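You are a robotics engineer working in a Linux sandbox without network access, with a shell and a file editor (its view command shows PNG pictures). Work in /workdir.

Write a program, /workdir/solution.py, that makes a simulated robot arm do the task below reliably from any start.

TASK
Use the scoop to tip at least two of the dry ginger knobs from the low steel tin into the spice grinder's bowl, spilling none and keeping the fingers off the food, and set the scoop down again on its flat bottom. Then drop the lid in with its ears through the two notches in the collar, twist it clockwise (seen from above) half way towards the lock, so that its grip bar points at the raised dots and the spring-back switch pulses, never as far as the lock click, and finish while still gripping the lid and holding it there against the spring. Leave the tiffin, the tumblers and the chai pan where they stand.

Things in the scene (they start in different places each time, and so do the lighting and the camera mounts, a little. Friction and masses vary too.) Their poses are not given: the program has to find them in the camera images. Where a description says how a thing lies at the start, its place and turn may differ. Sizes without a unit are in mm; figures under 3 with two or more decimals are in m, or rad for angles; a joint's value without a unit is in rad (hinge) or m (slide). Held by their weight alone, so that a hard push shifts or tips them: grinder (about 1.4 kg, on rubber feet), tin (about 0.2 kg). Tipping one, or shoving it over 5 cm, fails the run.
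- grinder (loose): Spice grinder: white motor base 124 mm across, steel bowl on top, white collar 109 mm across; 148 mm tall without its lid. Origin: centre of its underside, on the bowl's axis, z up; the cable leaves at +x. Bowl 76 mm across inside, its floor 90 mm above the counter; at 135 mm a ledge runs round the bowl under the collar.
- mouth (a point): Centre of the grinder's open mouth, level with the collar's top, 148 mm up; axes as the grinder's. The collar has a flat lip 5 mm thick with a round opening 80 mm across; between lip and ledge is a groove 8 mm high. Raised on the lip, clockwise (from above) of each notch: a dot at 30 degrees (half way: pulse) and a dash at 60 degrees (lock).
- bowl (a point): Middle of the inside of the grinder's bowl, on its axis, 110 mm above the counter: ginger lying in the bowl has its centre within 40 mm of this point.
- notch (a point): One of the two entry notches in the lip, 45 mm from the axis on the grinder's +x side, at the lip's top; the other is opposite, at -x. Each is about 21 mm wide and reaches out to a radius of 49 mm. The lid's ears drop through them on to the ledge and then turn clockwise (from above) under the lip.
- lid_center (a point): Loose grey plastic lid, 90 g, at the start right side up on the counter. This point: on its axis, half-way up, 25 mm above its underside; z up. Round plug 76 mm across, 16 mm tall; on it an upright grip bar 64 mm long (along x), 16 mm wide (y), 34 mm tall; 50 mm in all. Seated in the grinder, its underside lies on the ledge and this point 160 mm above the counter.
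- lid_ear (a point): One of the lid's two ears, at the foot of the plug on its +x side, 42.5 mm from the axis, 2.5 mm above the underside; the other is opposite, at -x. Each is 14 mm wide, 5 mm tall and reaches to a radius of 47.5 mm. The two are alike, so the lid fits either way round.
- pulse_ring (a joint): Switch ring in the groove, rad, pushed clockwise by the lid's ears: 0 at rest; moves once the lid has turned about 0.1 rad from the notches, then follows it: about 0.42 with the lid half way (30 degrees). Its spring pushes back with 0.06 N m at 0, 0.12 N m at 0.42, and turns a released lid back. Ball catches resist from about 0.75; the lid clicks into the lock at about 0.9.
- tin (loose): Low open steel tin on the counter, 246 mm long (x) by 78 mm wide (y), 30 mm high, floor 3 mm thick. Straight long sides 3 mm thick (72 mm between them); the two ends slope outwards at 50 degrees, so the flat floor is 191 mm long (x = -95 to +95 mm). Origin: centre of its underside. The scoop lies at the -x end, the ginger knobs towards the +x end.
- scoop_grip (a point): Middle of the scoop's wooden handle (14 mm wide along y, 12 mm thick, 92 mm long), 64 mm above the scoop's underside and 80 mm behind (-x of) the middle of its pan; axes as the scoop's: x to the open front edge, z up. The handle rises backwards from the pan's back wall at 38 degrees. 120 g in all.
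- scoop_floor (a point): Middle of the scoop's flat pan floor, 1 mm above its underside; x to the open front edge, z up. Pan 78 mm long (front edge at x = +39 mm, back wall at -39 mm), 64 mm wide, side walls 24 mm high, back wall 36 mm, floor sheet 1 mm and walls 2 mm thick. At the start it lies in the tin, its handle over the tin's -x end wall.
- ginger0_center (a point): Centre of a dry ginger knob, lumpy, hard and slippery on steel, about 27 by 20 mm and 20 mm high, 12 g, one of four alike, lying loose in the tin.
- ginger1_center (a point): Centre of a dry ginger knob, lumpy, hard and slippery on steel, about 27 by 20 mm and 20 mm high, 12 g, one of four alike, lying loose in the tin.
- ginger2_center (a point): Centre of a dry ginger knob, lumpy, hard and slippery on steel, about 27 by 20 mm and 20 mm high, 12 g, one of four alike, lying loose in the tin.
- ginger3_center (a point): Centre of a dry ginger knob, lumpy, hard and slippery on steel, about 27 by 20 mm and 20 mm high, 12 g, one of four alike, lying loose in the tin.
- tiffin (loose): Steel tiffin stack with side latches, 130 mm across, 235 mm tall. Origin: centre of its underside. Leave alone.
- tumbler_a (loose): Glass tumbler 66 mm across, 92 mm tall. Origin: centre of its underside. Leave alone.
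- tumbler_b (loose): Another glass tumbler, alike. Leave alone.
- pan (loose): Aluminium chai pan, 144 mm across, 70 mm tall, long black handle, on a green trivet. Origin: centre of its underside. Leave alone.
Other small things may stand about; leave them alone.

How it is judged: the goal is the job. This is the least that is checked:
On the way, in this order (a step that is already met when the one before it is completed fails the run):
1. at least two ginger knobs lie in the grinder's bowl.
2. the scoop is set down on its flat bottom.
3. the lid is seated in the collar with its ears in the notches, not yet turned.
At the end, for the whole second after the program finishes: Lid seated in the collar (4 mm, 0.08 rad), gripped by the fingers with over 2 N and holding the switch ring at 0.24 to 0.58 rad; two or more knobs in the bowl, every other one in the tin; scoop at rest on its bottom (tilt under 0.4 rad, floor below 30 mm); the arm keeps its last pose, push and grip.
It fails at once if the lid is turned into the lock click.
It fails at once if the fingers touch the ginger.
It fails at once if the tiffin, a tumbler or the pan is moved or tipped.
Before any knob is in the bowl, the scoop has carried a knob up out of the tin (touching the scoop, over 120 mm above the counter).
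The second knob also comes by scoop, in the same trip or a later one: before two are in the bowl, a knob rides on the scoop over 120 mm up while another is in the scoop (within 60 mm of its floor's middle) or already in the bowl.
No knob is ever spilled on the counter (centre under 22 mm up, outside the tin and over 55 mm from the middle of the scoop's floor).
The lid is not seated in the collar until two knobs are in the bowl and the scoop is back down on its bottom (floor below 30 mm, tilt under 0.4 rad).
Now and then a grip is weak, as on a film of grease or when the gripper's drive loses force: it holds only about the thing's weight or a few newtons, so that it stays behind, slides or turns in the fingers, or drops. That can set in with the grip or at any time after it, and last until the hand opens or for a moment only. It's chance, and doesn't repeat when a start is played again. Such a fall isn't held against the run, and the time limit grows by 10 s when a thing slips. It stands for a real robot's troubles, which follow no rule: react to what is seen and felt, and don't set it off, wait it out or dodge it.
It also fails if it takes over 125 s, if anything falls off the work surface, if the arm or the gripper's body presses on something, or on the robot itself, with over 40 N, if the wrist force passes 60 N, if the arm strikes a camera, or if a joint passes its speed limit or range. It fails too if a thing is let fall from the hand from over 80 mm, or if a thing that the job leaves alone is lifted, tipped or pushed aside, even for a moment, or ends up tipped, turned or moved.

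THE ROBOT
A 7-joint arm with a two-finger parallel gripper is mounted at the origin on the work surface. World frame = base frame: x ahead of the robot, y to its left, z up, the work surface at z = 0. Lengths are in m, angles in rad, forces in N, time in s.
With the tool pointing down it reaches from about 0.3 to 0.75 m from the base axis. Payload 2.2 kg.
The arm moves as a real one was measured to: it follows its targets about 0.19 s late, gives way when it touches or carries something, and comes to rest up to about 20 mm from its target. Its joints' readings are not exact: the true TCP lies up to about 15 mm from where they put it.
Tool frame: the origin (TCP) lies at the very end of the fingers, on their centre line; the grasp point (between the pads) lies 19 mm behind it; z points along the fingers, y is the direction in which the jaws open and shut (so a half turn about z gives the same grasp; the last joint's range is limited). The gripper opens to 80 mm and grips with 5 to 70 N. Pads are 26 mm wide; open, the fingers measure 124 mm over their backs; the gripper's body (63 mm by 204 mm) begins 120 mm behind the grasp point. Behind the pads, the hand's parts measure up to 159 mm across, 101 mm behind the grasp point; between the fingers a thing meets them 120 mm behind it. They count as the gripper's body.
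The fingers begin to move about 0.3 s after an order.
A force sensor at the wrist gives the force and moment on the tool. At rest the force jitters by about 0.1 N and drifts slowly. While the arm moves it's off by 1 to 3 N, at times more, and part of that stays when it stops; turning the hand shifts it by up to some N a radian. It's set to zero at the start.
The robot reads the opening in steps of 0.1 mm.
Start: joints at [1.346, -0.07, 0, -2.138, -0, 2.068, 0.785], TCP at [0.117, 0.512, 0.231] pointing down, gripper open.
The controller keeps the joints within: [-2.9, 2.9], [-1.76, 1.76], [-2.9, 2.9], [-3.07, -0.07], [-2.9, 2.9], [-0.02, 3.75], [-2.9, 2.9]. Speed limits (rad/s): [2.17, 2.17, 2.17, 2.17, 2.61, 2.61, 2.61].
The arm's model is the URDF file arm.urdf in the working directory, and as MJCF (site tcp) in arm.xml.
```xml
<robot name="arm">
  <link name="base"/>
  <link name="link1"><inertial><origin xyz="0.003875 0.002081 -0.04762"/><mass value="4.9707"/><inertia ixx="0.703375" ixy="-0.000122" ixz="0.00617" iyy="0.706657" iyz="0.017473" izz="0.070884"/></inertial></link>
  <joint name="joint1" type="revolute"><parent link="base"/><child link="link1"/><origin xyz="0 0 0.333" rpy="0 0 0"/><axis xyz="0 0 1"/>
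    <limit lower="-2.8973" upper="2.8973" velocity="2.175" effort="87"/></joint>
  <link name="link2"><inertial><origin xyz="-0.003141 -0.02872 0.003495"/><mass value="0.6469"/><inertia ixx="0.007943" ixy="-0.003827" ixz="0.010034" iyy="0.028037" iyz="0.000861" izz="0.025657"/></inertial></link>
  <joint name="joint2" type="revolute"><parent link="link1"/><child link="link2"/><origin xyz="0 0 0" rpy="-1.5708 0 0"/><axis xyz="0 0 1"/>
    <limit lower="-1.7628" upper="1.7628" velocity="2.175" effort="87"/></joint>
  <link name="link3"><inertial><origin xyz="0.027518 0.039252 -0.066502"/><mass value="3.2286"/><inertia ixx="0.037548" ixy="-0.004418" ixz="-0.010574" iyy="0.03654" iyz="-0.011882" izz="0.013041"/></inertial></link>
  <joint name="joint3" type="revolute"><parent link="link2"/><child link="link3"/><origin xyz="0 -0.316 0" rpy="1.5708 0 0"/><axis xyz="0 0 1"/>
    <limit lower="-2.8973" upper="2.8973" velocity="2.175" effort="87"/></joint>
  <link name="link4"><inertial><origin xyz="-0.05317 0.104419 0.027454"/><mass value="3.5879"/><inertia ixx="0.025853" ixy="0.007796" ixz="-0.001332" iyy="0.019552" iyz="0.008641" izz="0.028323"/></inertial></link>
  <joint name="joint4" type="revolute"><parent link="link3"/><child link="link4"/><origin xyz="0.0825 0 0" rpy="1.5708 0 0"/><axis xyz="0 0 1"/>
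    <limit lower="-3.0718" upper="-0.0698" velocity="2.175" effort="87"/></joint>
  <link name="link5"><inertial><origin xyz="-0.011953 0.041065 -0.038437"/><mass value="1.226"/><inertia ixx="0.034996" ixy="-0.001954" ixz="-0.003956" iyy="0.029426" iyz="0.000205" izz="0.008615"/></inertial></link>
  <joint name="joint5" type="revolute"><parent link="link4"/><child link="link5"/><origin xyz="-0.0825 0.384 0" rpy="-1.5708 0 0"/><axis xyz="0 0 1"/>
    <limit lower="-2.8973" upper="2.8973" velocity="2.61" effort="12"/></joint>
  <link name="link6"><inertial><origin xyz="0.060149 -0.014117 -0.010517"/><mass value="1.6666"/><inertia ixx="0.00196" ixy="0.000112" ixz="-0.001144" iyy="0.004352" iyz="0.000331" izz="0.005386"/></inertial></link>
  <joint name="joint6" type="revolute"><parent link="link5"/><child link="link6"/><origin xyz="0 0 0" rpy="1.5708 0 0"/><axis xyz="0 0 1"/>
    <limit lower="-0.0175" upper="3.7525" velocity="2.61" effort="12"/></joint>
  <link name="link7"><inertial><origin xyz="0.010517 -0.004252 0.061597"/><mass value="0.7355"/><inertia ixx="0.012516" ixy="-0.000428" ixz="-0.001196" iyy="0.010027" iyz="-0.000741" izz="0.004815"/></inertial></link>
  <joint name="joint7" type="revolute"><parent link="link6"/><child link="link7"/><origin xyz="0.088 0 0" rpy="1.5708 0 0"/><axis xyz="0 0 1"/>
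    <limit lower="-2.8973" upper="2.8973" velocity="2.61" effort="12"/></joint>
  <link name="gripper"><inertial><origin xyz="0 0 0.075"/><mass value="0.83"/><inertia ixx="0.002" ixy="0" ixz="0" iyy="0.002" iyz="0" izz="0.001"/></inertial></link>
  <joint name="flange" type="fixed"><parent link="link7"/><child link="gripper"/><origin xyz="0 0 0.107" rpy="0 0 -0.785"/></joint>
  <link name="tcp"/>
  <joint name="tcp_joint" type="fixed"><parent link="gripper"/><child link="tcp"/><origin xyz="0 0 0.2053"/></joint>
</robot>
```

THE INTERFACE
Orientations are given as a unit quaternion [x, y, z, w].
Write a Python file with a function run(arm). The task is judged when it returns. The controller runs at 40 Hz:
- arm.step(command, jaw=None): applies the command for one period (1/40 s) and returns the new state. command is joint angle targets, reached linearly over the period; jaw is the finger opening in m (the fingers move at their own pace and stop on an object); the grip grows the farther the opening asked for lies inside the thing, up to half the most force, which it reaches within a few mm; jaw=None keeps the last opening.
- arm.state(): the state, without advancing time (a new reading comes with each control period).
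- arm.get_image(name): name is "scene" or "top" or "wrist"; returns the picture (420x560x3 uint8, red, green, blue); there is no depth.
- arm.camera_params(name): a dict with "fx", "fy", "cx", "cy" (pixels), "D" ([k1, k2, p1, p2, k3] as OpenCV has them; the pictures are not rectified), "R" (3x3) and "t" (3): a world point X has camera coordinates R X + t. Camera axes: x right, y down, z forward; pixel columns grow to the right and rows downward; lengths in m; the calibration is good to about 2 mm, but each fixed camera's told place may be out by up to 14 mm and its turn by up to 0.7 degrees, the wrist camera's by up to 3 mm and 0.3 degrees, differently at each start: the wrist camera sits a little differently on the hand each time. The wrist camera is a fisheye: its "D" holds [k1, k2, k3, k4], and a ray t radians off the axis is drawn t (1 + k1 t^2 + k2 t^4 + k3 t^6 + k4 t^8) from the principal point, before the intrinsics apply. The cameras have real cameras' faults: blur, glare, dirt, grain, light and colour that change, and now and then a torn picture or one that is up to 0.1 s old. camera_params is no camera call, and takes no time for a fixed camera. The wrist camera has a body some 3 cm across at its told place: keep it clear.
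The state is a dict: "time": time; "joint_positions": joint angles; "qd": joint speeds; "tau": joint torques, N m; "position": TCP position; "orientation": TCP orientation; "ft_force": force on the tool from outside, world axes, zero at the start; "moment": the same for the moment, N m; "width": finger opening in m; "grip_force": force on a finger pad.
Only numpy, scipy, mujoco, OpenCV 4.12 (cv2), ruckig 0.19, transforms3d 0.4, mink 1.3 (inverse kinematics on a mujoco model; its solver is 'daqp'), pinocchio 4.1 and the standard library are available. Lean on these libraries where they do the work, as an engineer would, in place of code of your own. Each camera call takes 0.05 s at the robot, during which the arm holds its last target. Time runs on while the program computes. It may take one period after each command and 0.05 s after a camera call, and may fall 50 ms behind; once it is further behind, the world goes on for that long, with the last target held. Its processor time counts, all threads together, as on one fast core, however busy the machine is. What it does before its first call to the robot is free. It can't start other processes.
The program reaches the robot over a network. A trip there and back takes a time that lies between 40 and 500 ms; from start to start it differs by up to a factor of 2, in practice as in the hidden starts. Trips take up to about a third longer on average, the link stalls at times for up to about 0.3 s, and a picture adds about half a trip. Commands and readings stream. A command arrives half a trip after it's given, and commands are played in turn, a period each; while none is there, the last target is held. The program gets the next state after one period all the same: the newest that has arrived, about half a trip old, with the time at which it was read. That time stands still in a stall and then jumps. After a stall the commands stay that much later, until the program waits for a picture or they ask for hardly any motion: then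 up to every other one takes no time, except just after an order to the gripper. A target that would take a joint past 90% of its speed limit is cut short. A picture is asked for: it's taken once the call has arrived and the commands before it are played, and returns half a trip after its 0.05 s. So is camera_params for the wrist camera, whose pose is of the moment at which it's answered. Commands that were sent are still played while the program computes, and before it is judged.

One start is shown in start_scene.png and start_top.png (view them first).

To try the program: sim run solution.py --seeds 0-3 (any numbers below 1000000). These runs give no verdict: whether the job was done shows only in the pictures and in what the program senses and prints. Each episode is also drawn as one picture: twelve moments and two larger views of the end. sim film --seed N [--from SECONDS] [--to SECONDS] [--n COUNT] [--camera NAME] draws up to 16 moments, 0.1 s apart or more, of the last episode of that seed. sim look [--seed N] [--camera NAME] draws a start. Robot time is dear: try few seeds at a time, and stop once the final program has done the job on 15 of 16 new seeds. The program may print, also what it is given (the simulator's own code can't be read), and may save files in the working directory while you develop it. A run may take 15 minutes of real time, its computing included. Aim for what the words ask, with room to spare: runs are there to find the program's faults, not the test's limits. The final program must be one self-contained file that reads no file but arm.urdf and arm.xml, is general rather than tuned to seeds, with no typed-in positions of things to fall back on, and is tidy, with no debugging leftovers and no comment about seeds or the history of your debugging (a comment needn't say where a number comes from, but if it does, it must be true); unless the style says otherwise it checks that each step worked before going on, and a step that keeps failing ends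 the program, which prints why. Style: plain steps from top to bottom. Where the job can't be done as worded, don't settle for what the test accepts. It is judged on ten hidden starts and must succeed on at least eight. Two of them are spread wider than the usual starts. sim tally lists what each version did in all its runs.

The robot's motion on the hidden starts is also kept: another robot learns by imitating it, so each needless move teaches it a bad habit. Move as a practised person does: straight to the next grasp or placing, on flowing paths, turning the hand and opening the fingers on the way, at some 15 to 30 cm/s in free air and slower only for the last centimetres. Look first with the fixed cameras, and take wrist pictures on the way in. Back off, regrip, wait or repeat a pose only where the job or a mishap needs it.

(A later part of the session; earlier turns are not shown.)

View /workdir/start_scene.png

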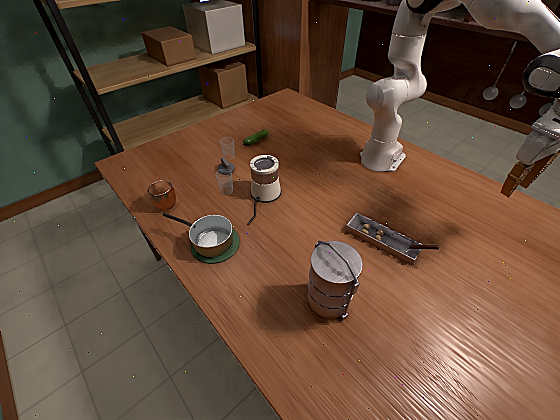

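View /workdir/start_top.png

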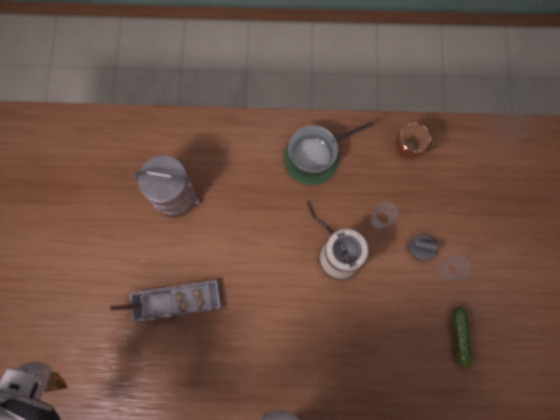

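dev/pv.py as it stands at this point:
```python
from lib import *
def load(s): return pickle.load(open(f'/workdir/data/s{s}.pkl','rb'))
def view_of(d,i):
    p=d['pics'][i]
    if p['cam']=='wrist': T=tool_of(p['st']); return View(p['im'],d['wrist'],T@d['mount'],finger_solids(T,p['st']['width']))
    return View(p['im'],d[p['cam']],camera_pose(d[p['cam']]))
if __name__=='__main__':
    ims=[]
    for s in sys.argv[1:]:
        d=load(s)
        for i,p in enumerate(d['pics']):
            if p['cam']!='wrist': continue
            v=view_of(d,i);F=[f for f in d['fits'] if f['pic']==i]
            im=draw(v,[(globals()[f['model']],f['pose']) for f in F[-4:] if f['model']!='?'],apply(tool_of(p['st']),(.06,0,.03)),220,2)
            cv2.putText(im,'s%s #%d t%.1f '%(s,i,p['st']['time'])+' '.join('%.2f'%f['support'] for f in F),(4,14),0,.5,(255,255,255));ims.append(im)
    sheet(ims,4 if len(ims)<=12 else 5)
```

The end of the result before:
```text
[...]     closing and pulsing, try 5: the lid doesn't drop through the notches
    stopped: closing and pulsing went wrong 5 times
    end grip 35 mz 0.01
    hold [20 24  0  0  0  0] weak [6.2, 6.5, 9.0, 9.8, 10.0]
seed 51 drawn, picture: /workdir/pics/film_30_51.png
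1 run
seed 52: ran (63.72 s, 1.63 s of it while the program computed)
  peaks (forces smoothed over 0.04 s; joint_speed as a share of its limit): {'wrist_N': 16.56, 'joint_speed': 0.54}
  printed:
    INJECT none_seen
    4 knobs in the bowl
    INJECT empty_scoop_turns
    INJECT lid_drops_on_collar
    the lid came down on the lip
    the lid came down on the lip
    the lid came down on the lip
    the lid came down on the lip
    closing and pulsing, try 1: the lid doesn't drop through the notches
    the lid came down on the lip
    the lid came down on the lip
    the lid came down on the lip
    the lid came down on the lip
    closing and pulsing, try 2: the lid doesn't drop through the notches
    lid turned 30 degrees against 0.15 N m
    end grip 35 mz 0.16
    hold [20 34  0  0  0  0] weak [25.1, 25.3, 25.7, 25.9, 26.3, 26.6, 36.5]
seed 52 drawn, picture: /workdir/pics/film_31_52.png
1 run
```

```bash
cd /workdir && python - <<'E'
import sys;sys.path.insert(0,'dev')
from pv import *
ims=[]
for s in (51,52):
    d=load(s)
    P=[i for i,p in enumerate(d['pics']) if any(w in p['where'] for w in('seat_lid','see_lid_and_collar','pulse'))]
    for i in P:
        p=d['pics'][i];F=[f for f in d['fits'] if f['pic']==i];T=tool_of(p['st'])
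        g=F[-1]['pose'];ls=[f for f in F if f['model']=='LID']
        o=''
        if ls:
            l=max(ls,key=lambda f:f['support'])['pose'];r=inv(g)@l;o='lid in grinder %s yaw %.1f pitch %.1f'%((r[:3,3]*1e3).round(1),heading(r)/DEG,pitch_of(r)/DEG)
        print(s,i,'t%.1f'%p['st']['time'],[round(f['support'],2) for f in F],o,'tool',(T[:3,3]*1e3).round(1),'grinder',(g[:3,3]*1e3).round(1),round(heading(g)/DEG,1),p['st']['ft_force'].round(1))
    for i in P[:6]:
        F=[f for f in d['fits'] if f['pic']==i];v=view_of(d,i)
        ims.append(draw(v,[(globals()[f['model']],f['pose']) for f in F[-2:]],apply(tool_of(d['pics'][i]['st']),(0,0,.02)),90,4,1))
sheet(ims,3)
E
```

View /workdir/pics/a.png

```text
51 17 t40.6 [0.51, 0.66, 0.86] lid in grinder [  6.1   0.4 172.1] yaw 0.0 pitch -5.0 tool [ 581.3 -122.8  200.9] grinder [ 579.4 -121.5    3.7] -15.0 [-0.1  0.5 -1. ]
51 18 t42.8 [0.48, 0.49, 0.79] lid in grinder [  0.8   2.9 148.8] yaw 0.2 pitch -1.0 tool [ 576.4 -119.   176.6] grinder [ 579.3 -121.1    3.7] -5.0 [-4.8  0.9 11.2]
51 19 t45.0 [0.5, 0.56, 0.72] lid in grinder [  3.7   1.3 150.8] yaw 0.7 pitch -7.4 tool [ 575.  -120.6  176.4] grinder [ 579.  -121.3    3.5] -5.4 [-4.8  1.6 11.2]
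51 20 t47.3 [0.5, 0.6, 0.77] lid in grinder [  3.5   1.  151. ] yaw 0.1 pitch -6.0 tool [ 574.4 -120.7  176. ] grinder [ 578.9 -121.2    3.5] -5.3 [-4.4  1.6 11.2]
51 21 t49.5 [0.53, 0.58, 0.76] lid in grinder [  3.4   0.8 152.7] yaw 0.0 pitch -3.6 tool [ 572.9 -121.1  175.1] grinder [ 578.9 -121.1    3.5] -5.2 [-4.2  1.5 11.6]
51 22 t50.8 [0.37, 0.54, 0.77] lid in grinder [ -8.3   0.5 171.3] yaw 0.1 pitch 6.9 tool [ 571.1 -121.5  198.5] grinder [ 579.2 -121.2    4.2] -5.2 [ 0.1  0.2 -0.6]
51 23 t53.0 [0.6, 0.68, 0.78] lid in grinder [  3.3   0.3 147.9] yaw -0.1 pitch -5.3 tool [ 578.1 -121.8  174.8] grinder [ 579.2 -120.9    3.5] -5.0 [-4.2  1.7 12.6]
51 24 t55.2 [0.62, 0.62, 0.78] lid in grinder [  3.7   0.3 148.6] yaw 0.1 pitch -8.7 tool [ 577.8 -121.8  174.8] grinder [ 579.2 -120.9    3.5] -5.1 [-3.6  1.6 12.2]
51 25 t57.4 [0.62, 0.65, 0.8] lid in grinder [  3.3   0.2 149.1] yaw -0.2 pitch -6.1 tool [ 577.  -121.8  174.8] grinder [ 579.2 -120.9    3.4] -4.9 [-3.8  1.6 12. ]
51 26 t59.5 [0.61, 0.65, 0.8] lid in grinder [  3.7   0.3 147.4] yaw -0.2 pitch -10.1 tool [ 576.9 -121.6  174.8] grinder [ 579.1 -120.9    3.4] -4.6 [-3.4  1.4 12.6]
51 27 t60.8 [0.34, 0.48, 0.79] lid in grinder [  4.9   0.3 171.6] yaw 0.4 pitch -8.4 tool [ 575.3 -122.1  194.6] grinder [ 579.8 -121.     4. ] -4.9 [ 0.1  0.5 -0.9]
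51 28 t63.0 [0.56, 0.64, 0.7] lid in grinder [  3.4   0.3 151.3] yaw 0.2 pitch -3.1 tool [ 574.2 -122.1  176.4] grinder [ 578.9 -121.1    3.6] -5.1 [-4.3  1.3 13.7]
51 29 t65.2 [0.58, 0.65, 0.7] lid in grinder [  3.7   0.5 152.3] yaw 0.1 pitch -3.3 tool [ 573.9 -121.9  176.2] grinder [ 578.7 -121.     3.5] -5.3 [-3.9  1.1 13. ]
51 30 t67.3 [0.54, 0.53, 0.7] lid in grinder [  2.2   0.2 148.4] yaw -0.1 pitch -0.1 tool [ 571.9 -121.6  171.8] grinder [ 578.6 -120.9    3.5] -5.3 [-1.6  1.  10.3]
51 31 t69.4 [0.53, 0.56, 0.68] lid in grinder [  2.9   0.3 151.4] yaw -0.0 pitch 0.2 tool [ 571.7 -121.6  171.8] grinder [ 578.5 -120.9    3.3] -5.3 [-1.5  1.1 11.9]
51 32 t70.8 [0.31, 0.47, 0.78] lid in grinder [-10.8   0.3 166.7] yaw 0.0 pitch 14.2 tool [ 569.9 -121.6  193.2] grinder [ 579.1 -121.2    3.9] -5.3 [ 0.   0.6 -1.1]
51 33 t73.1 [0.51, 0.59, 0.84] lid in grinder [  4.6  -0.  145.8] yaw -0.2 pitch -16.5 tool [ 577.9 -121.9  176.8] grinder [ 579.7 -120.8    3.6] -4.9 [-2.6  2.1 11.7]
51 34 t75.2 [0.51, 0.64, 0.84] lid in grinder [  3.2   0.3 150.1] yaw -0.4 pitch -7.8 tool [ 577.7 -121.4  177. ] grinder [ 579.7 -120.8    3.6] -4.5 [-2.4  1.3 11.2]
51 35 t77.4 [0.57, 0.62, 0.75] lid in grinder [  3.5   0.2 146.9] yaw 0.0 pitch -7.8 tool [ 578.1 -122.   174.8] grinder [ 579.3 -121.1    3.4] -4.5 [-5.1  1.7 11.7]
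51 36 t79.5 [0.61, 0.62, 0.75] lid in grinder [  3.8  -0.  147.6] yaw 0.5 pitch -9.0 tool [ 577.3 -122.3  174.8] grinder [ 579.1 -121.1    3.4] -4.8 [-3.9  2.  12.3]
52 11 t35.5 [0.57, 0.71, 0.96] lid in grinder [  5.3   3.9 174.6] yaw -0.7 pitch -0.8 tool [ 485.1 -126.8  201.9] grinder [ 480.6 -128.9    3.9] -26.4 [-0.   0.6 -0.8]
52 12 t37.8 [0.4, 0.44, 0.89] lid in grinder [  8.2   1.6 149.2] yaw 0.1 pitch -6.2 tool [ 480.7 -127.9  179. ] grinder [ 482.5 -129.2    3.9] -26.4 [-5.7  2.7 15.5]
52 13 t40.2 [0.42, 0.51, 0.87] lid in grinder [  3.3   1.1 146.9] yaw 0.1 pitch 0.8 tool [ 479.8 -128.   179. ] grinder [ 482.  -129.     3.7] -26.3 [-5.4  2.4 13.7]
52 14 t42.5 [0.63, 0.76, 0.95] lid in grinder [  0.4   0.  142.3] yaw 0.4 pitch 11.3 tool [ 478.1 -128.1  169.3] grinder [ 480.4 -128.6    3.3] -26.7 [-4.1  2.   8.9]
52 15 t44.8 [0.6, 0.64, 0.98] lid in grinder [  1.4  -1.  151.9] yaw 0.4 pitch 2.3 tool [ 475.6 -127.   173.8] grinder [ 480.9 -127.9    3.4] -27.1 [-2.   1.4 10. ]
52 16 t46.2 [0.49, 0.53, 0.98] lid in grinder [  2.3  -0.8 163.8] yaw 0.1 pitch -9.7 tool [ 474.2 -126.7  197.3] grinder [ 481.3 -128.3    3.4] -27.3 [ 0.2  0.5 -1. ]
52 17 t48.6 [0.71, 0.95] lid in grinder [  2.3  -0.3 145.5] yaw -0.1 pitch -0.7 tool [ 476.7 -127.2  172.3] grinder [ 481.1 -127.8    3.3] -27.4 [-2.2  1.5  9.5]
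52 18 t50.9 [0.62, 0.68, 0.93] lid in grinder [  1.8  -0.3 146.1] yaw 0.1 pitch -0.3 tool [ 475.9 -127.2  172. ] grinder [ 481.1 -127.9    3.4] -27.6 [-2.6  1.5  8.9]
52 19 t53.1 [0.62, 0.61, 0.96] lid in grinder [  2.2  -0.2 144.6] yaw -0.3 pitch -0.5 tool [ 476.5 -127.8  171.4] grinder [ 481.  -127.8    3.3] -27.5 [-2.5  1.1  8.9]
52 20 t55.4 [0.64, 0.65, 0.93] lid in grinder [  2.1  -0.1 144.8] yaw 0.1 pitch -1.5 tool [ 475.8 -127.1  171.7] grinder [ 481.  -127.8    3.4] -27.7 [-1.9  1.   8.6]
52 21 t57.0 [0.48, 0.62, 0.98] lid in grinder [  1.8  -1.1 163.6] yaw -0.4 pitch -8.4 tool [ 474.4 -126.8  197.2] grinder [ 481.3 -128.2    3.5] -27.3 [ 0.3  0.4 -0.6]
52 22 t60.6 [0.89]  tool [ 478.6 -123.9  169.5] grinder [ 481.7 -127.5    3.7] -27.4 [1.  0.7 1.1]
```

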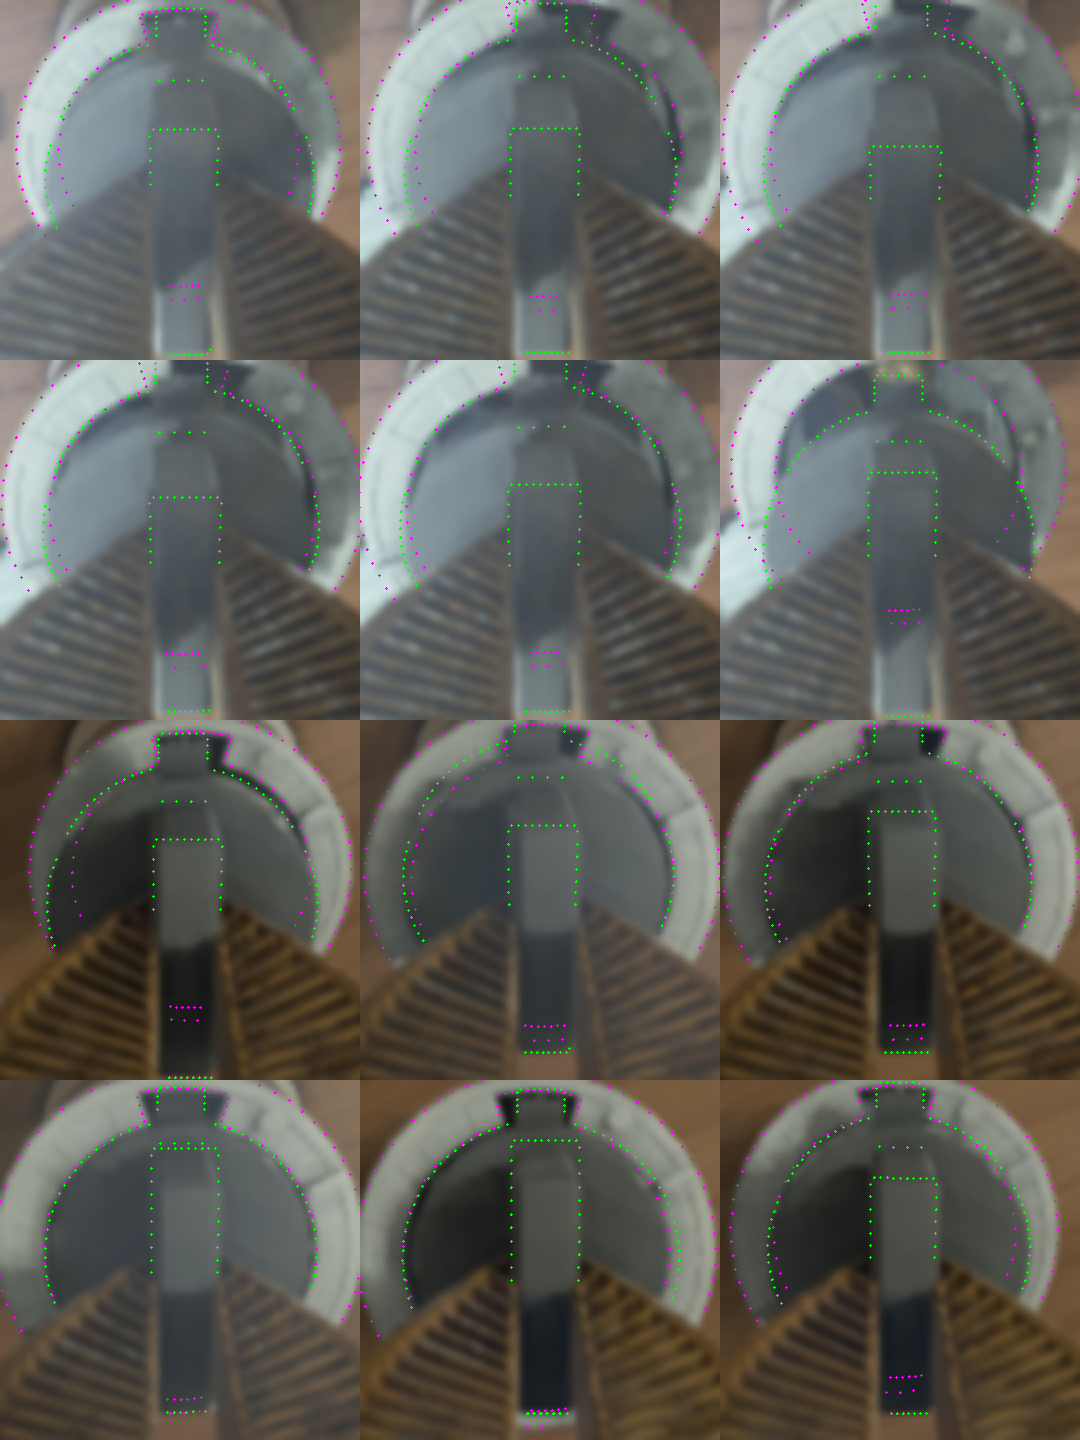

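```bash
cd /workdir && python - <<'E'
import sys;sys.path.insert(0,'dev')
from pv import *
f=lambda T:'%5.1f %5.1f %5.1f y%5.1f'%(*(T[:3,3]*1e3),wrap(heading(T),np.pi)/DEG)
print('lid in (tool@DOWN) frame: pre-grasp | grasp pic | hover | from final collar')
for s in (31,33,9,3,4,5,7,11,25,26,39,41,50,51,52):
    d=load(s);P=d['pics']
    g=[i for i,p in enumerate(P) if 'take_lid' in p['where'] and 'grasp' in p['where']]
    h=[i for i,p in enumerate(P) if 'see_lid_and_collar' in p['where']][0];g=max(i for i in g if i<h)
    T=lambda i:tool_of(P[i]['st'])@DOWN;F=lambda i,m:[x for x in d['fits'] if x['pic']==i and x['model'].startswith(m)]
    pre=inv(T(g))@P[g]['job']['lid'];G=F(g,'LID')[-1];H=F(h,'LID')
    e=len(P)-1;C=F(e,'COLLAR')
    print('%2d'%s,f(pre),'|',f(inv(T(g))@G['pose']),'%.2f'%G['support'],'|',' / '.join(f(inv(T(h))@x['pose'])+' %.2f'%x['support'] for x in H[:1]),len(H),'|',f(inv(T(e))@raised(C[-1]['pose'],LEDGE)) if C else '')
E
```

```text
lid in (tool@DOWN) frame: pre-grasp | grasp pic | hover | from final collar
31   0.2   0.5 -25.6 y -0.0 |  -0.6  -2.1 -25.5 y -0.1 0.47 |   0.1  -2.2 -24.9 y -0.1 0.55 2 |  -1.1  -2.6 -24.6 y 30.7
33   0.7   0.4 -25.1 y -0.0 |  -1.1  -0.3 -24.5 y -0.0 0.62 |  -1.1  -0.1 -23.8 y  0.0 0.52 2 |   0.0   0.2 -23.2 y 30.2
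 9  -0.4  -0.4 -25.5 y -0.0 |   0.5  -1.2 -25.7 y  0.1 0.53 |   1.2  -1.2 -26.0 y  0.3 0.63 2 |   1.4  -1.3 -25.1 y 30.6
 3   0.2  -1.1 -25.3 y  0.0 |   0.6   0.1 -25.3 y -0.0 0.71 |   1.7   0.0 -24.0 y  0.1 0.62 2 |   1.6   0.4 -22.4 y 30.2
 4   0.5  -0.3 -25.4 y -0.1 |  -1.4   0.0 -24.8 y  0.0 0.58 |   0.8  -0.1 -23.8 y  0.1 0.59 2 |   0.3  -0.1 -22.9 y 30.0
 5   0.4   1.1 -25.4 y -0.1 |  -0.6  -0.6 -25.0 y  0.0 0.61 |   0.1  -0.8 -24.9 y  0.0 0.59 2 |  -0.6  -0.5 -23.9 y 30.0
 7  -0.2  -1.2 -25.8 y -0.0 |   0.2   0.9 -25.1 y -0.0 0.75 |   1.5   0.7 -23.6 y -0.0 0.66 1 |   1.4   0.8 -21.5 y 30.0
11   0.3  -0.6 -25.5 y -0.0 |  -0.9  -1.2 -25.3 y  0.0 0.55 |   1.0  -1.4 -25.7 y  0.0 0.44 2 |   0.9  -1.4 -24.3 y 30.6
25   1.1   0.5 -25.5 y -0.1 |  -0.1   2.2 -25.4 y  0.1 0.71 |  -0.3   2.1 -26.3 y  0.0 0.61 2 |  -1.0   2.4 -25.5 y 29.3
26  -0.0  -0.8 -25.1 y  0.0 |  -1.0   0.4 -24.9 y  0.0 0.51 |  -0.9   0.4 -24.7 y  0.1 0.60 2 |  -0.5   0.4 -25.7 y 29.8
39   0.9  -0.1 -25.3 y -0.1 |   0.2  -1.3 -25.4 y  0.0 0.73 |   2.5  -1.1 -24.7 y -0.0 0.47 2 |   3.8  -1.3 -24.7 y 30.0
41   0.3  -0.6 -25.3 y  0.0 |   0.5  -0.1 -25.3 y -0.0 0.77 |   1.1   0.1 -24.8 y -0.0 0.68 1 |   1.2  -0.2 -23.7 y 29.1
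50   0.8  -0.9 -25.3 y -0.1 |   0.0  -1.5 -25.1 y -0.0 0.50 |   3.9  -1.1 -25.6 y  0.0 0.34 2 | 
51   0.4  -0.1 -25.2 y -0.0 |   0.3   1.1 -24.9 y -0.0 0.61 |   2.6   1.0 -24.3 y -0.0 0.51 2 |   1.6   1.3 -36.4 y -0.4
52  -0.3  -0.7 -25.4 y -0.1 |   0.4   0.0 -25.1 y  0.0 0.64 |   1.2   0.1 -24.5 y -0.1 0.57 2 |   4.0   0.5 -30.9 y 28.6
```

```bash
cd /workdir && python - <<'E'
import sys;sys.path.insert(0,'dev')
from pv import *
ims=[]
for s,I in ((51,(16,17,22,27,32)),(52,(10,11,16,21,22))):
    d=load(s);P=d['pics']
    h=[i for i,p in enumerate(P) if 'see_lid_and_collar' in p['where']]
    G=P[h[0]]['job']['grip']
    for i in I:
        v=view_of(d,i);T=tool_of(P[i]['st'])
        ims.append(draw(v,[(LID,T@inv(G))],apply(T,(0,0,.02)),110,4,1))
    f0,m0=P[h[0]]['st']['ft_force'],P[h[0]]['st']['moment']
    for i in h[1:]:
        st=P[i]['st'];T=tool_of(st);R=(T@DOWN)[:3,:3];F=R.T@(st['ft_force']-f0);M=R.T@(st['moment']-m0)
        print(s,i,F.round(1),M.round(2),'x,y of line at tcp level %.0f %.0f'%(-M[1]/F[2]*1e3,M[0]/F[2]*1e3),'pitch %.1f'%(pitch_of(T)/DEG))
sheet(ims,5)
E
```

View /workdir/pics/a.png

```text
51 18 [-5.7  0.  11.7] [0.2 1.3 0. ] x,y of line at tcp level -112 14 pitch 5.0
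51 19 [-5.8  0.7 11.7] [0.3 1.2 0.1] x,y of line at tcp level -102 27 pitch 5.0
51 20 [-5.4  0.8 11.7] [0.3 1.1 0.1] x,y of line at tcp level -96 27 pitch 4.8
51 21 [-5.1  0.7 12.2] [0.3 1.  0.1] x,y of line at tcp level -83 21 pitch 4.6
51 22 [ 0.2 -0.3  0.4] [-0.  -0.2  0. ] x,y of line at tcp level 493 -40 pitch 4.9
51 23 [-3.8  0.9 13.7] [0.3 1.5 0. ] x,y of line at tcp level -111 23 pitch -2.1
51 24 [-3.   0.8 13.2] [0.3 1.4 0. ] x,y of line at tcp level -103 20 pitch -2.1
51 25 [-3.3  0.9 13.1] [0.2 1.5 0. ] x,y of line at tcp level -114 18 pitch -2.0
51 26 [-2.8  0.7 13.7] [ 0.3  1.2 -0. ] x,y of line at tcp level -86 21 pitch -2.2
51 27 [0.2 0.1 0.1] [-0.   0.1  0. ] x,y of line at tcp level -458 -156 pitch -1.3
51 28 [-5.9  0.5 14.1] [0.2 1.1 0.1] x,y of line at tcp level -80 17 pitch 6.6
51 29 [-5.4  0.4 13.5] [0.3 0.9 0.1] x,y of line at tcp level -66 20 pitch 6.4
51 30 [-3.   0.4 11. ] [0.2 1.  0. ] x,y of line at tcp level -88 16 pitch 7.1
51 31 [-3.   0.6 12.6] [0.2 1.  0. ] x,y of line at tcp level -77 13 pitch 6.9
51 32 [ 0.1  0.2 -0.1] [-0.  -0.3  0. ] x,y of line at tcp level -2663 283 pitch 7.4
51 33 [-1.   1.4 12.9] [ 0.4  1.3 -0.1] x,y of line at tcp level -97 33 pitch -7.5
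51 34 [-0.7  0.6 12.3] [ 0.3  1.2 -0. ] x,y of line at tcp level -97 21 pitch -7.7
51 35 [-5.1  0.8 12.7] [0.2 1.6 0. ] x,y of line at tcp level -127 17 pitch 0.2
51 36 [-3.9  1.2 13.3] [0.4 1.3 0. ] x,y of line at tcp level -98 28 pitch -0.1
52 12 [-6.2 -0.6 16.3] [0.  1.6 0. ] x,y of line at tcp level -98 2 pitch 0.2
52 13 [-5.7 -0.7 14.6] [-0.   1.5  0. ] x,y of line at tcp level -105 -2 pitch 0.2
52 14 [-4.5 -0.5  9.7] [-0.2  1.4 -0. ] x,y of line at tcp level -149 -22 pitch 1.1
52 15 [-0.  -0.2 11.1] [-0.1  1.   0. ] x,y of line at tcp level -92 -5 pitch -11.3
52 16 [ 0.2  0.  -0.2] [-0.   0.4 -0. ] x,y of line at tcp level 1608 19 pitch -10.0
52 17 [-0.5 -0.2 10.6] [-0.1  1.2  0. ] x,y of line at tcp level -111 -6 pitch -10.6
52 18 [-0.9 -0.4 10.1] [-0.2  1.2  0. ] x,y of line at tcp level -123 -16 pitch -10.5
52 19 [-0.7 -0.7 10. ] [-0.1  1.2  0. ] x,y of line at tcp level -123 -13 pitch -10.3
52 20 [-0.1 -0.4  9.7] [-0.1  1.1  0. ] x,y of line at tcp level -112 -12 pitch -10.5
52 21 [ 0.4 -0.1  0.2] [ 0.   0.4 -0. ] x,y of line at tcp level -1859 2 pitch -9.5
```

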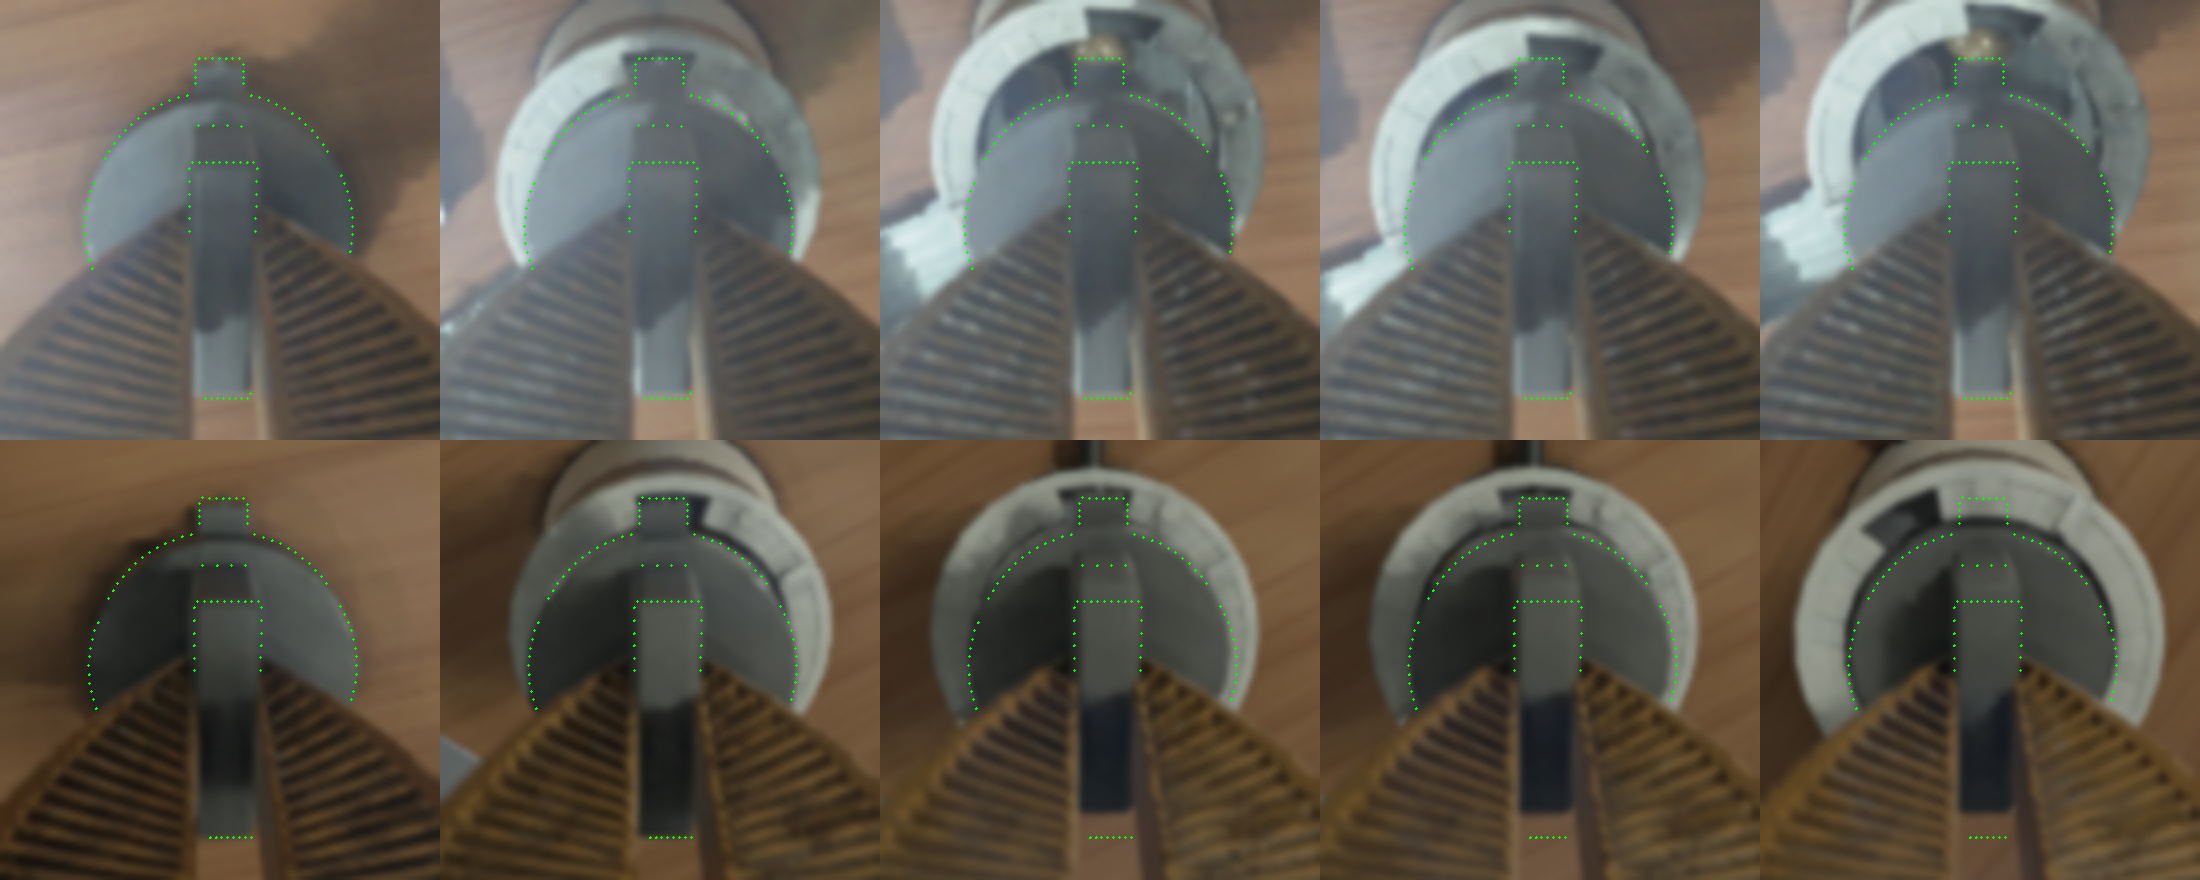

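```bash
cd /workdir && python - <<'E'
import sys;sys.path.insert(0,'dev')
from pv import *
ims=[]
for s in (39,4,11,7):
    d=load(s);P=d['pics']
    h=[i for i,p in enumerate(P) if 'see_lid_and_collar' in p['where']][0]
    G=P[h]['job']['grip']
    for i in (h-1,h,len(P)-1):
        v=view_of(d,i);T=tool_of(P[i]['st']);C=[(COLLAR,f['pose']) for f in d['fits'] if f['pic']==i and f['model']=='COLLAR']
        ims.append(draw(v,[(LID,T@inv(G))]+C,apply(T,(0.004,0,.02)),120,5,1))
        print(s,i,P[i]['st']['ft_force'].round(1),[(c[1][:3,3]*1e3).round(1) for c in C],(P[i]['job']['grinder'][:3,3]*1e3).round(1))
sheet(ims,3)
E
```

View /workdir/pics/a.png

```text
39 8 [-0.  -0.5 -0. ] [] [611.4 -42.5   7. ]
39 9 [ 0.3 -0.7 -0.8] [array([609.5, -44.7,   6.9])] [611.4 -42.5   7. ]
39 10 [-0.9 -0.1  2.1] [array([608.2, -44.1,   6.7])] [609.5 -44.7   6.9]
4 8 [1.4 2.2 0.1] [] [502.2  -9.7   4.5]
4 9 [ 0.6  2.4 -1. ] [array([497.8, -13.2,   3.4])] [502.2  -9.7   4.5]
4 10 [ 3.5  2.8 -2.1] [array([497.2, -12.6,   3.4])] [497.8 -13.2   3.4]
11 8 [-1.2  1.4  3.2] [] [ 428.3 -186.5    7.5]
11 9 [-0.7  1.1 -0.3] [array([ 423.1, -190.2,    5.4])] [ 428.3 -186.5    7.5]
11 10 [ 1.5  1.8 -1.6] [array([ 423.4, -188. ,    4.8])] [ 423.1 -190.2    5.4]
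7 8 [-1.3 -0.1  3.5] [] [517.8  49.4   6.9]
7 9 [-0.3 -1.7 -0.7] [array([513. ,  47.5,   6.2])] [517.8  49.4   6.9]
7 10 [ 0.1 -0.3 -1.1] [array([512.9,  48.2,   6.8])] [513.   47.5   6.2]
```

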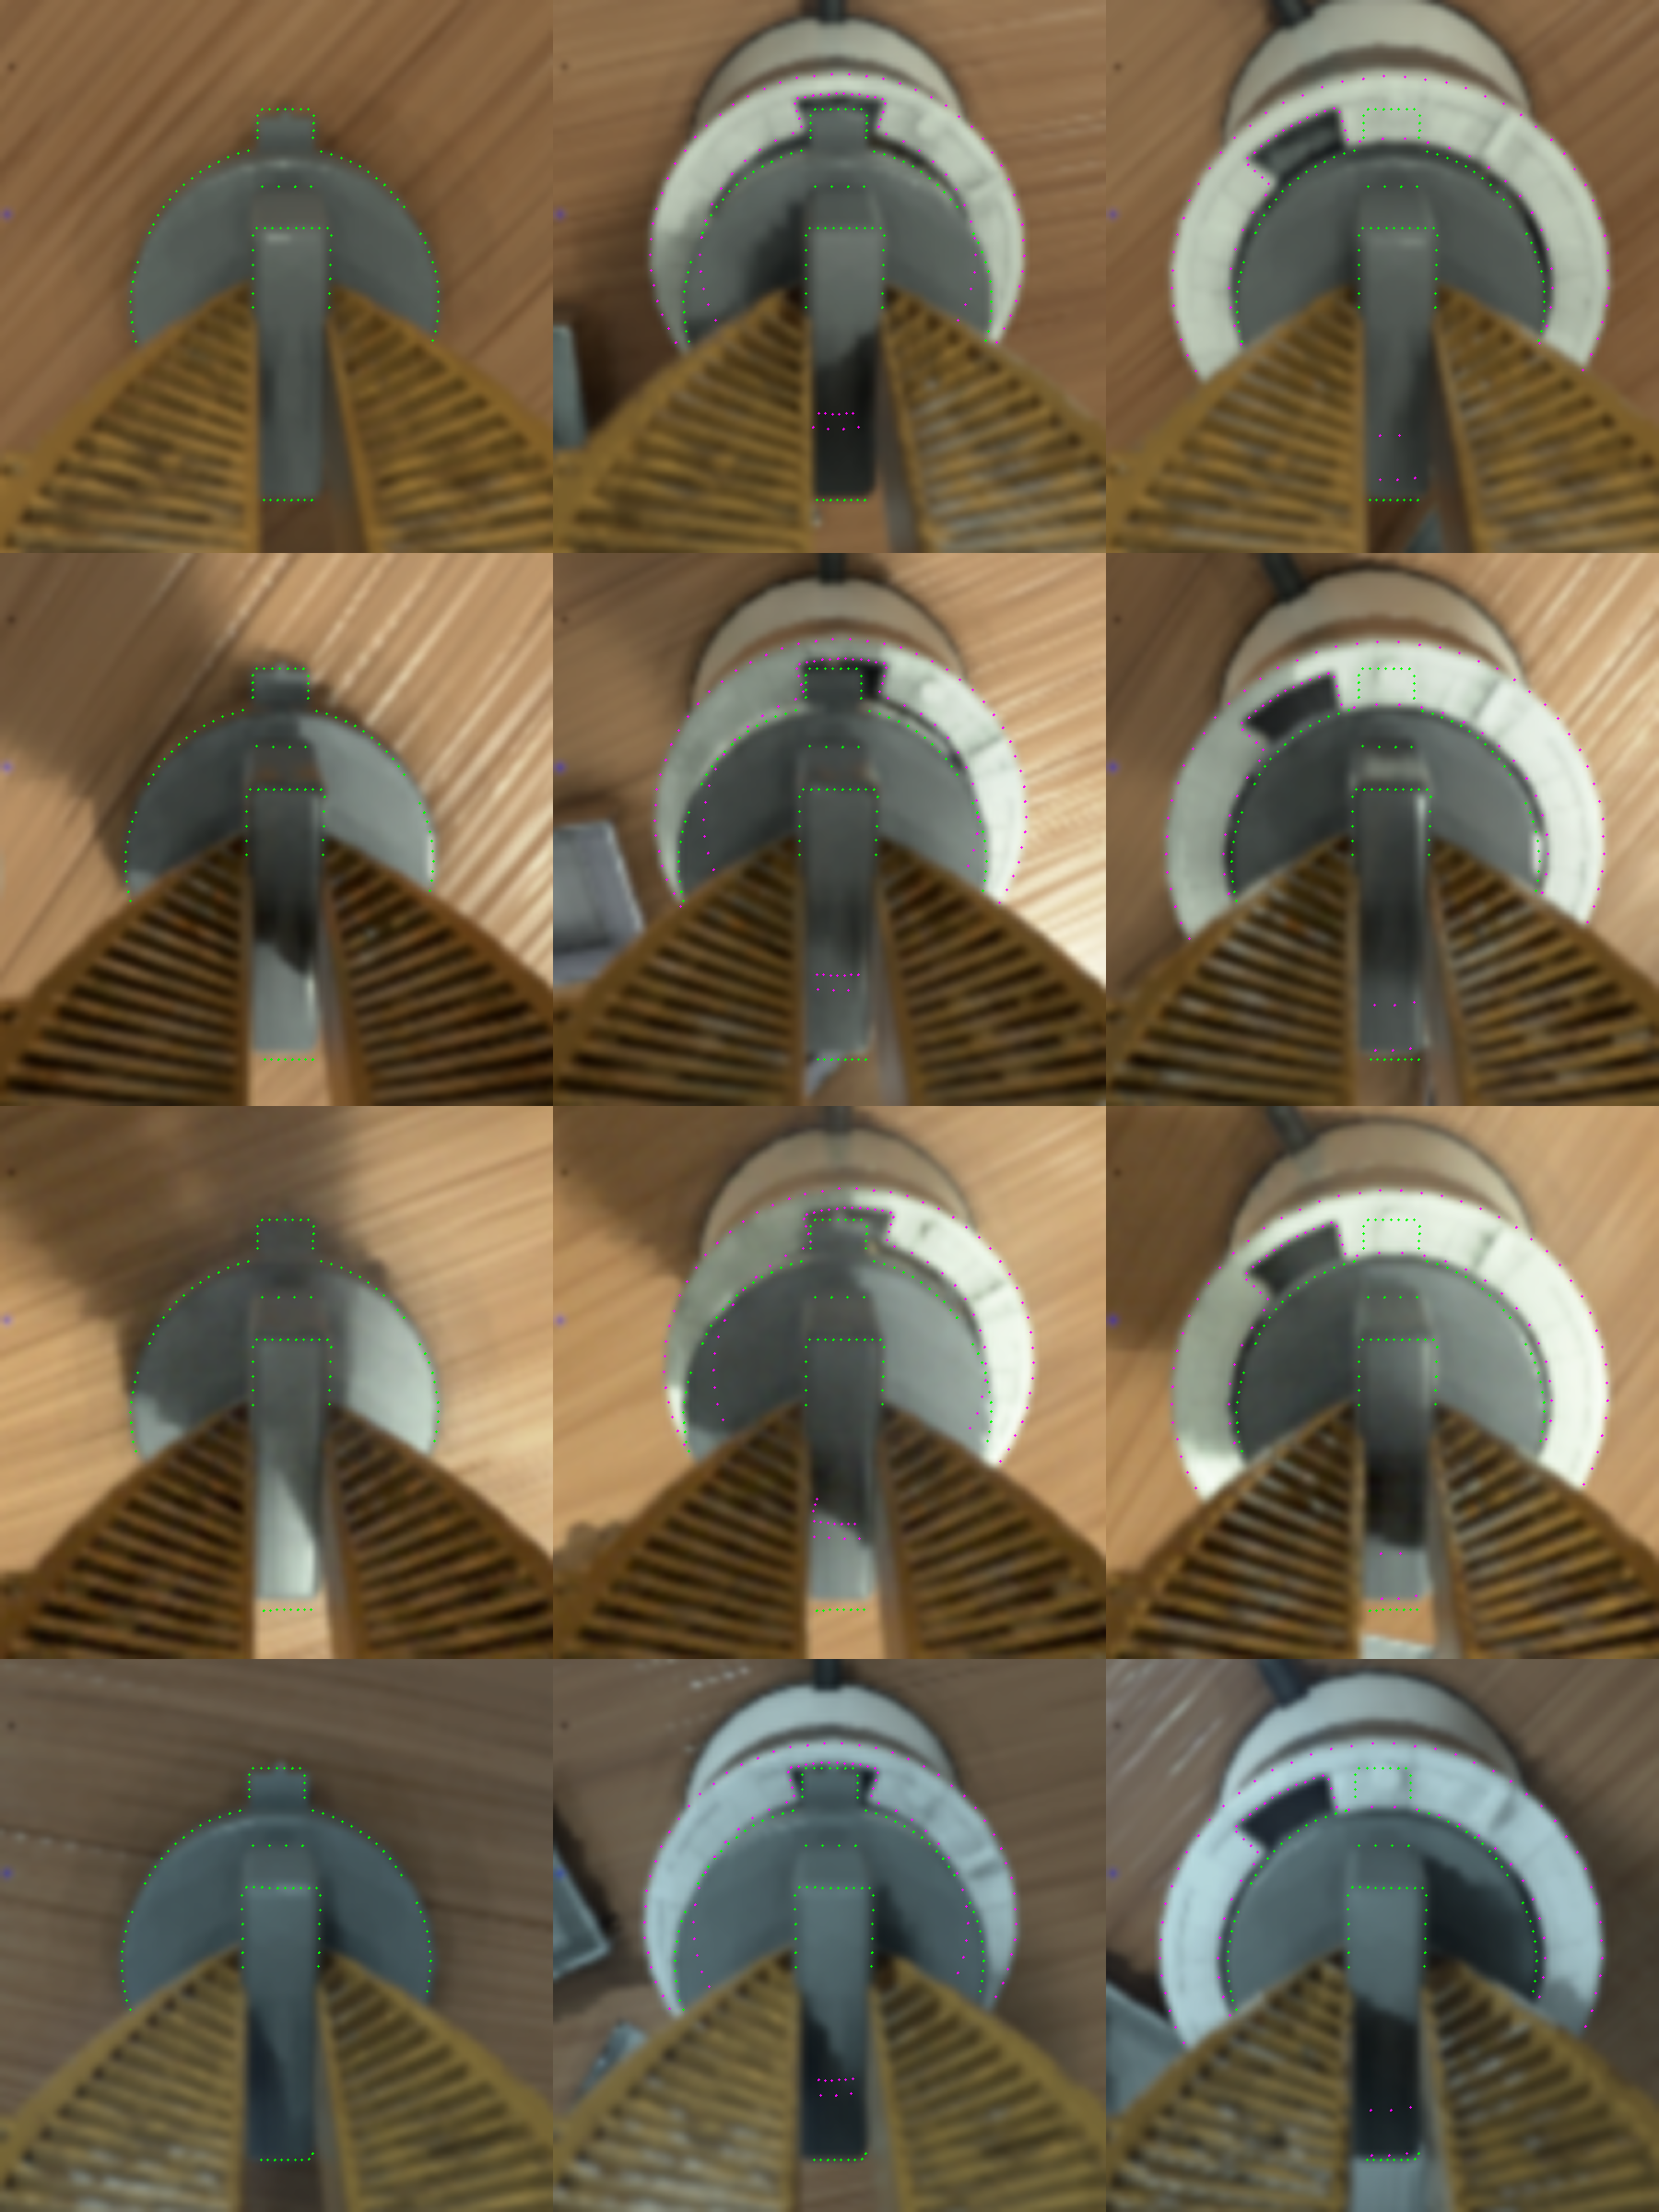

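```bash
cd /workdir && python - <<'E'
import sys;sys.path.insert(0,'dev')
from pv import *
for s in (31,33,9,3,4,5,7,11,25,26,39,41,50,52):
    d=load(s);P=d['pics'];L=d['log']
    e=[i for i,p in enumerate(P) if 'pulse' in p['where']][0];h=max(i for i,p in enumerate(P) if 'see_lid_and_collar' in p['where'] and i<e)
    a,b=P[h]['k'],P[e]['k'];m0=P[h]['st']['moment'][2]
    print('%2d'%s,'hover %.2f |'%m0,' '.join('%5.2f'%(l['moment'][2]-m0) for l in L[b-72:b:5]),'| end %.2f'%(P[e]['st']['moment'][2]-m0),'Fz %.1f'%(P[e]['st']['ft_force'][2]-P[h]['st']['ft_force'][2]))
E
```

```text
31 hover 0.03 | -0.01 -0.01  0.01 -0.03 -0.02 -0.02 -0.03 -0.02  0.01  0.04  0.07  0.12  0.13  0.16  0.16 | end 0.18 Fz 1.8
33 hover 0.00 |  0.00  0.01  0.02  0.01  0.02  0.02  0.03  0.09  0.09  0.13  0.12  0.14  0.14  0.14  0.14 | end 0.16 Fz 1.3
 9 hover 0.02 |  0.04  0.03  0.03  0.03  0.03  0.02  0.04  0.07  0.15  0.16  0.15  0.14  0.18  0.16  0.18 | end 0.19 Fz 1.2
 3 hover -0.00 | -0.01 -0.00 -0.00 -0.01  0.00  0.00  0.01  0.03  0.06  0.05  0.10  0.11  0.12  0.15  0.13 | end 0.15 Fz 1.2
 4 hover -0.02 | -0.01  0.00  0.02  0.00  0.01  0.01  0.03  0.08  0.06  0.10  0.06  0.09  0.09  0.09  0.09 | end 0.10 Fz -1.1
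 5 hover -0.03 | -0.01 -0.01 -0.01 -0.00 -0.02 -0.01 -0.00  0.05  0.06  0.06  0.08  0.10  0.09  0.10  0.09 | end 0.11 Fz 1.0
 7 hover -0.01 | -0.00  0.00 -0.03 -0.02 -0.01 -0.01 -0.01  0.03  0.04  0.08  0.08  0.09  0.10  0.09  0.10 | end 0.11 Fz -0.4
11 hover 0.02 | -0.00 -0.01 -0.02 -0.01 -0.01 -0.00 -0.00  0.02  0.04  0.03  0.07  0.08  0.07  0.10  0.11 | end 0.11 Fz -1.3
25 hover -0.00 |  0.00 -0.04 -0.00  0.00  0.00  0.00  0.01  0.02  0.12  0.10  0.16  0.13  0.16  0.17  0.13 | end 0.17 Fz 1.2
26 hover 0.00 | -0.01 -0.01  0.01  0.01  0.02  0.01  0.02  0.02  0.06  0.10  0.17  0.19  0.22  0.22  0.21 | end 0.26 Fz 2.8
39 hover -0.02 | -0.02 -0.00 -0.01 -0.01 -0.00 -0.00  0.00  0.09  0.14  0.21  0.22  0.20  0.22  0.23  0.22 | end 0.24 Fz 2.9
41 hover 0.00 | -0.00 -0.00 -0.01  0.00  0.01  0.01  0.00  0.00  0.02  0.07  0.07  0.09  0.10  0.13  0.14 | end 0.17 Fz 0.5
50 hover -0.05 | -0.01 -0.01 -0.00 -0.01 -0.01 -0.01 -0.01  0.02 -0.01 -0.02 -0.02 -0.02 -0.02 -0.03 -0.04 | end -0.02 Fz 0.1
52 hover 0.00 | -0.01  0.00  0.01  0.01  0.00  0.01  0.01  0.03  0.08  0.07  0.14  0.13  0.12  0.15  0.15 | end 0.15 Fz 1.7
```

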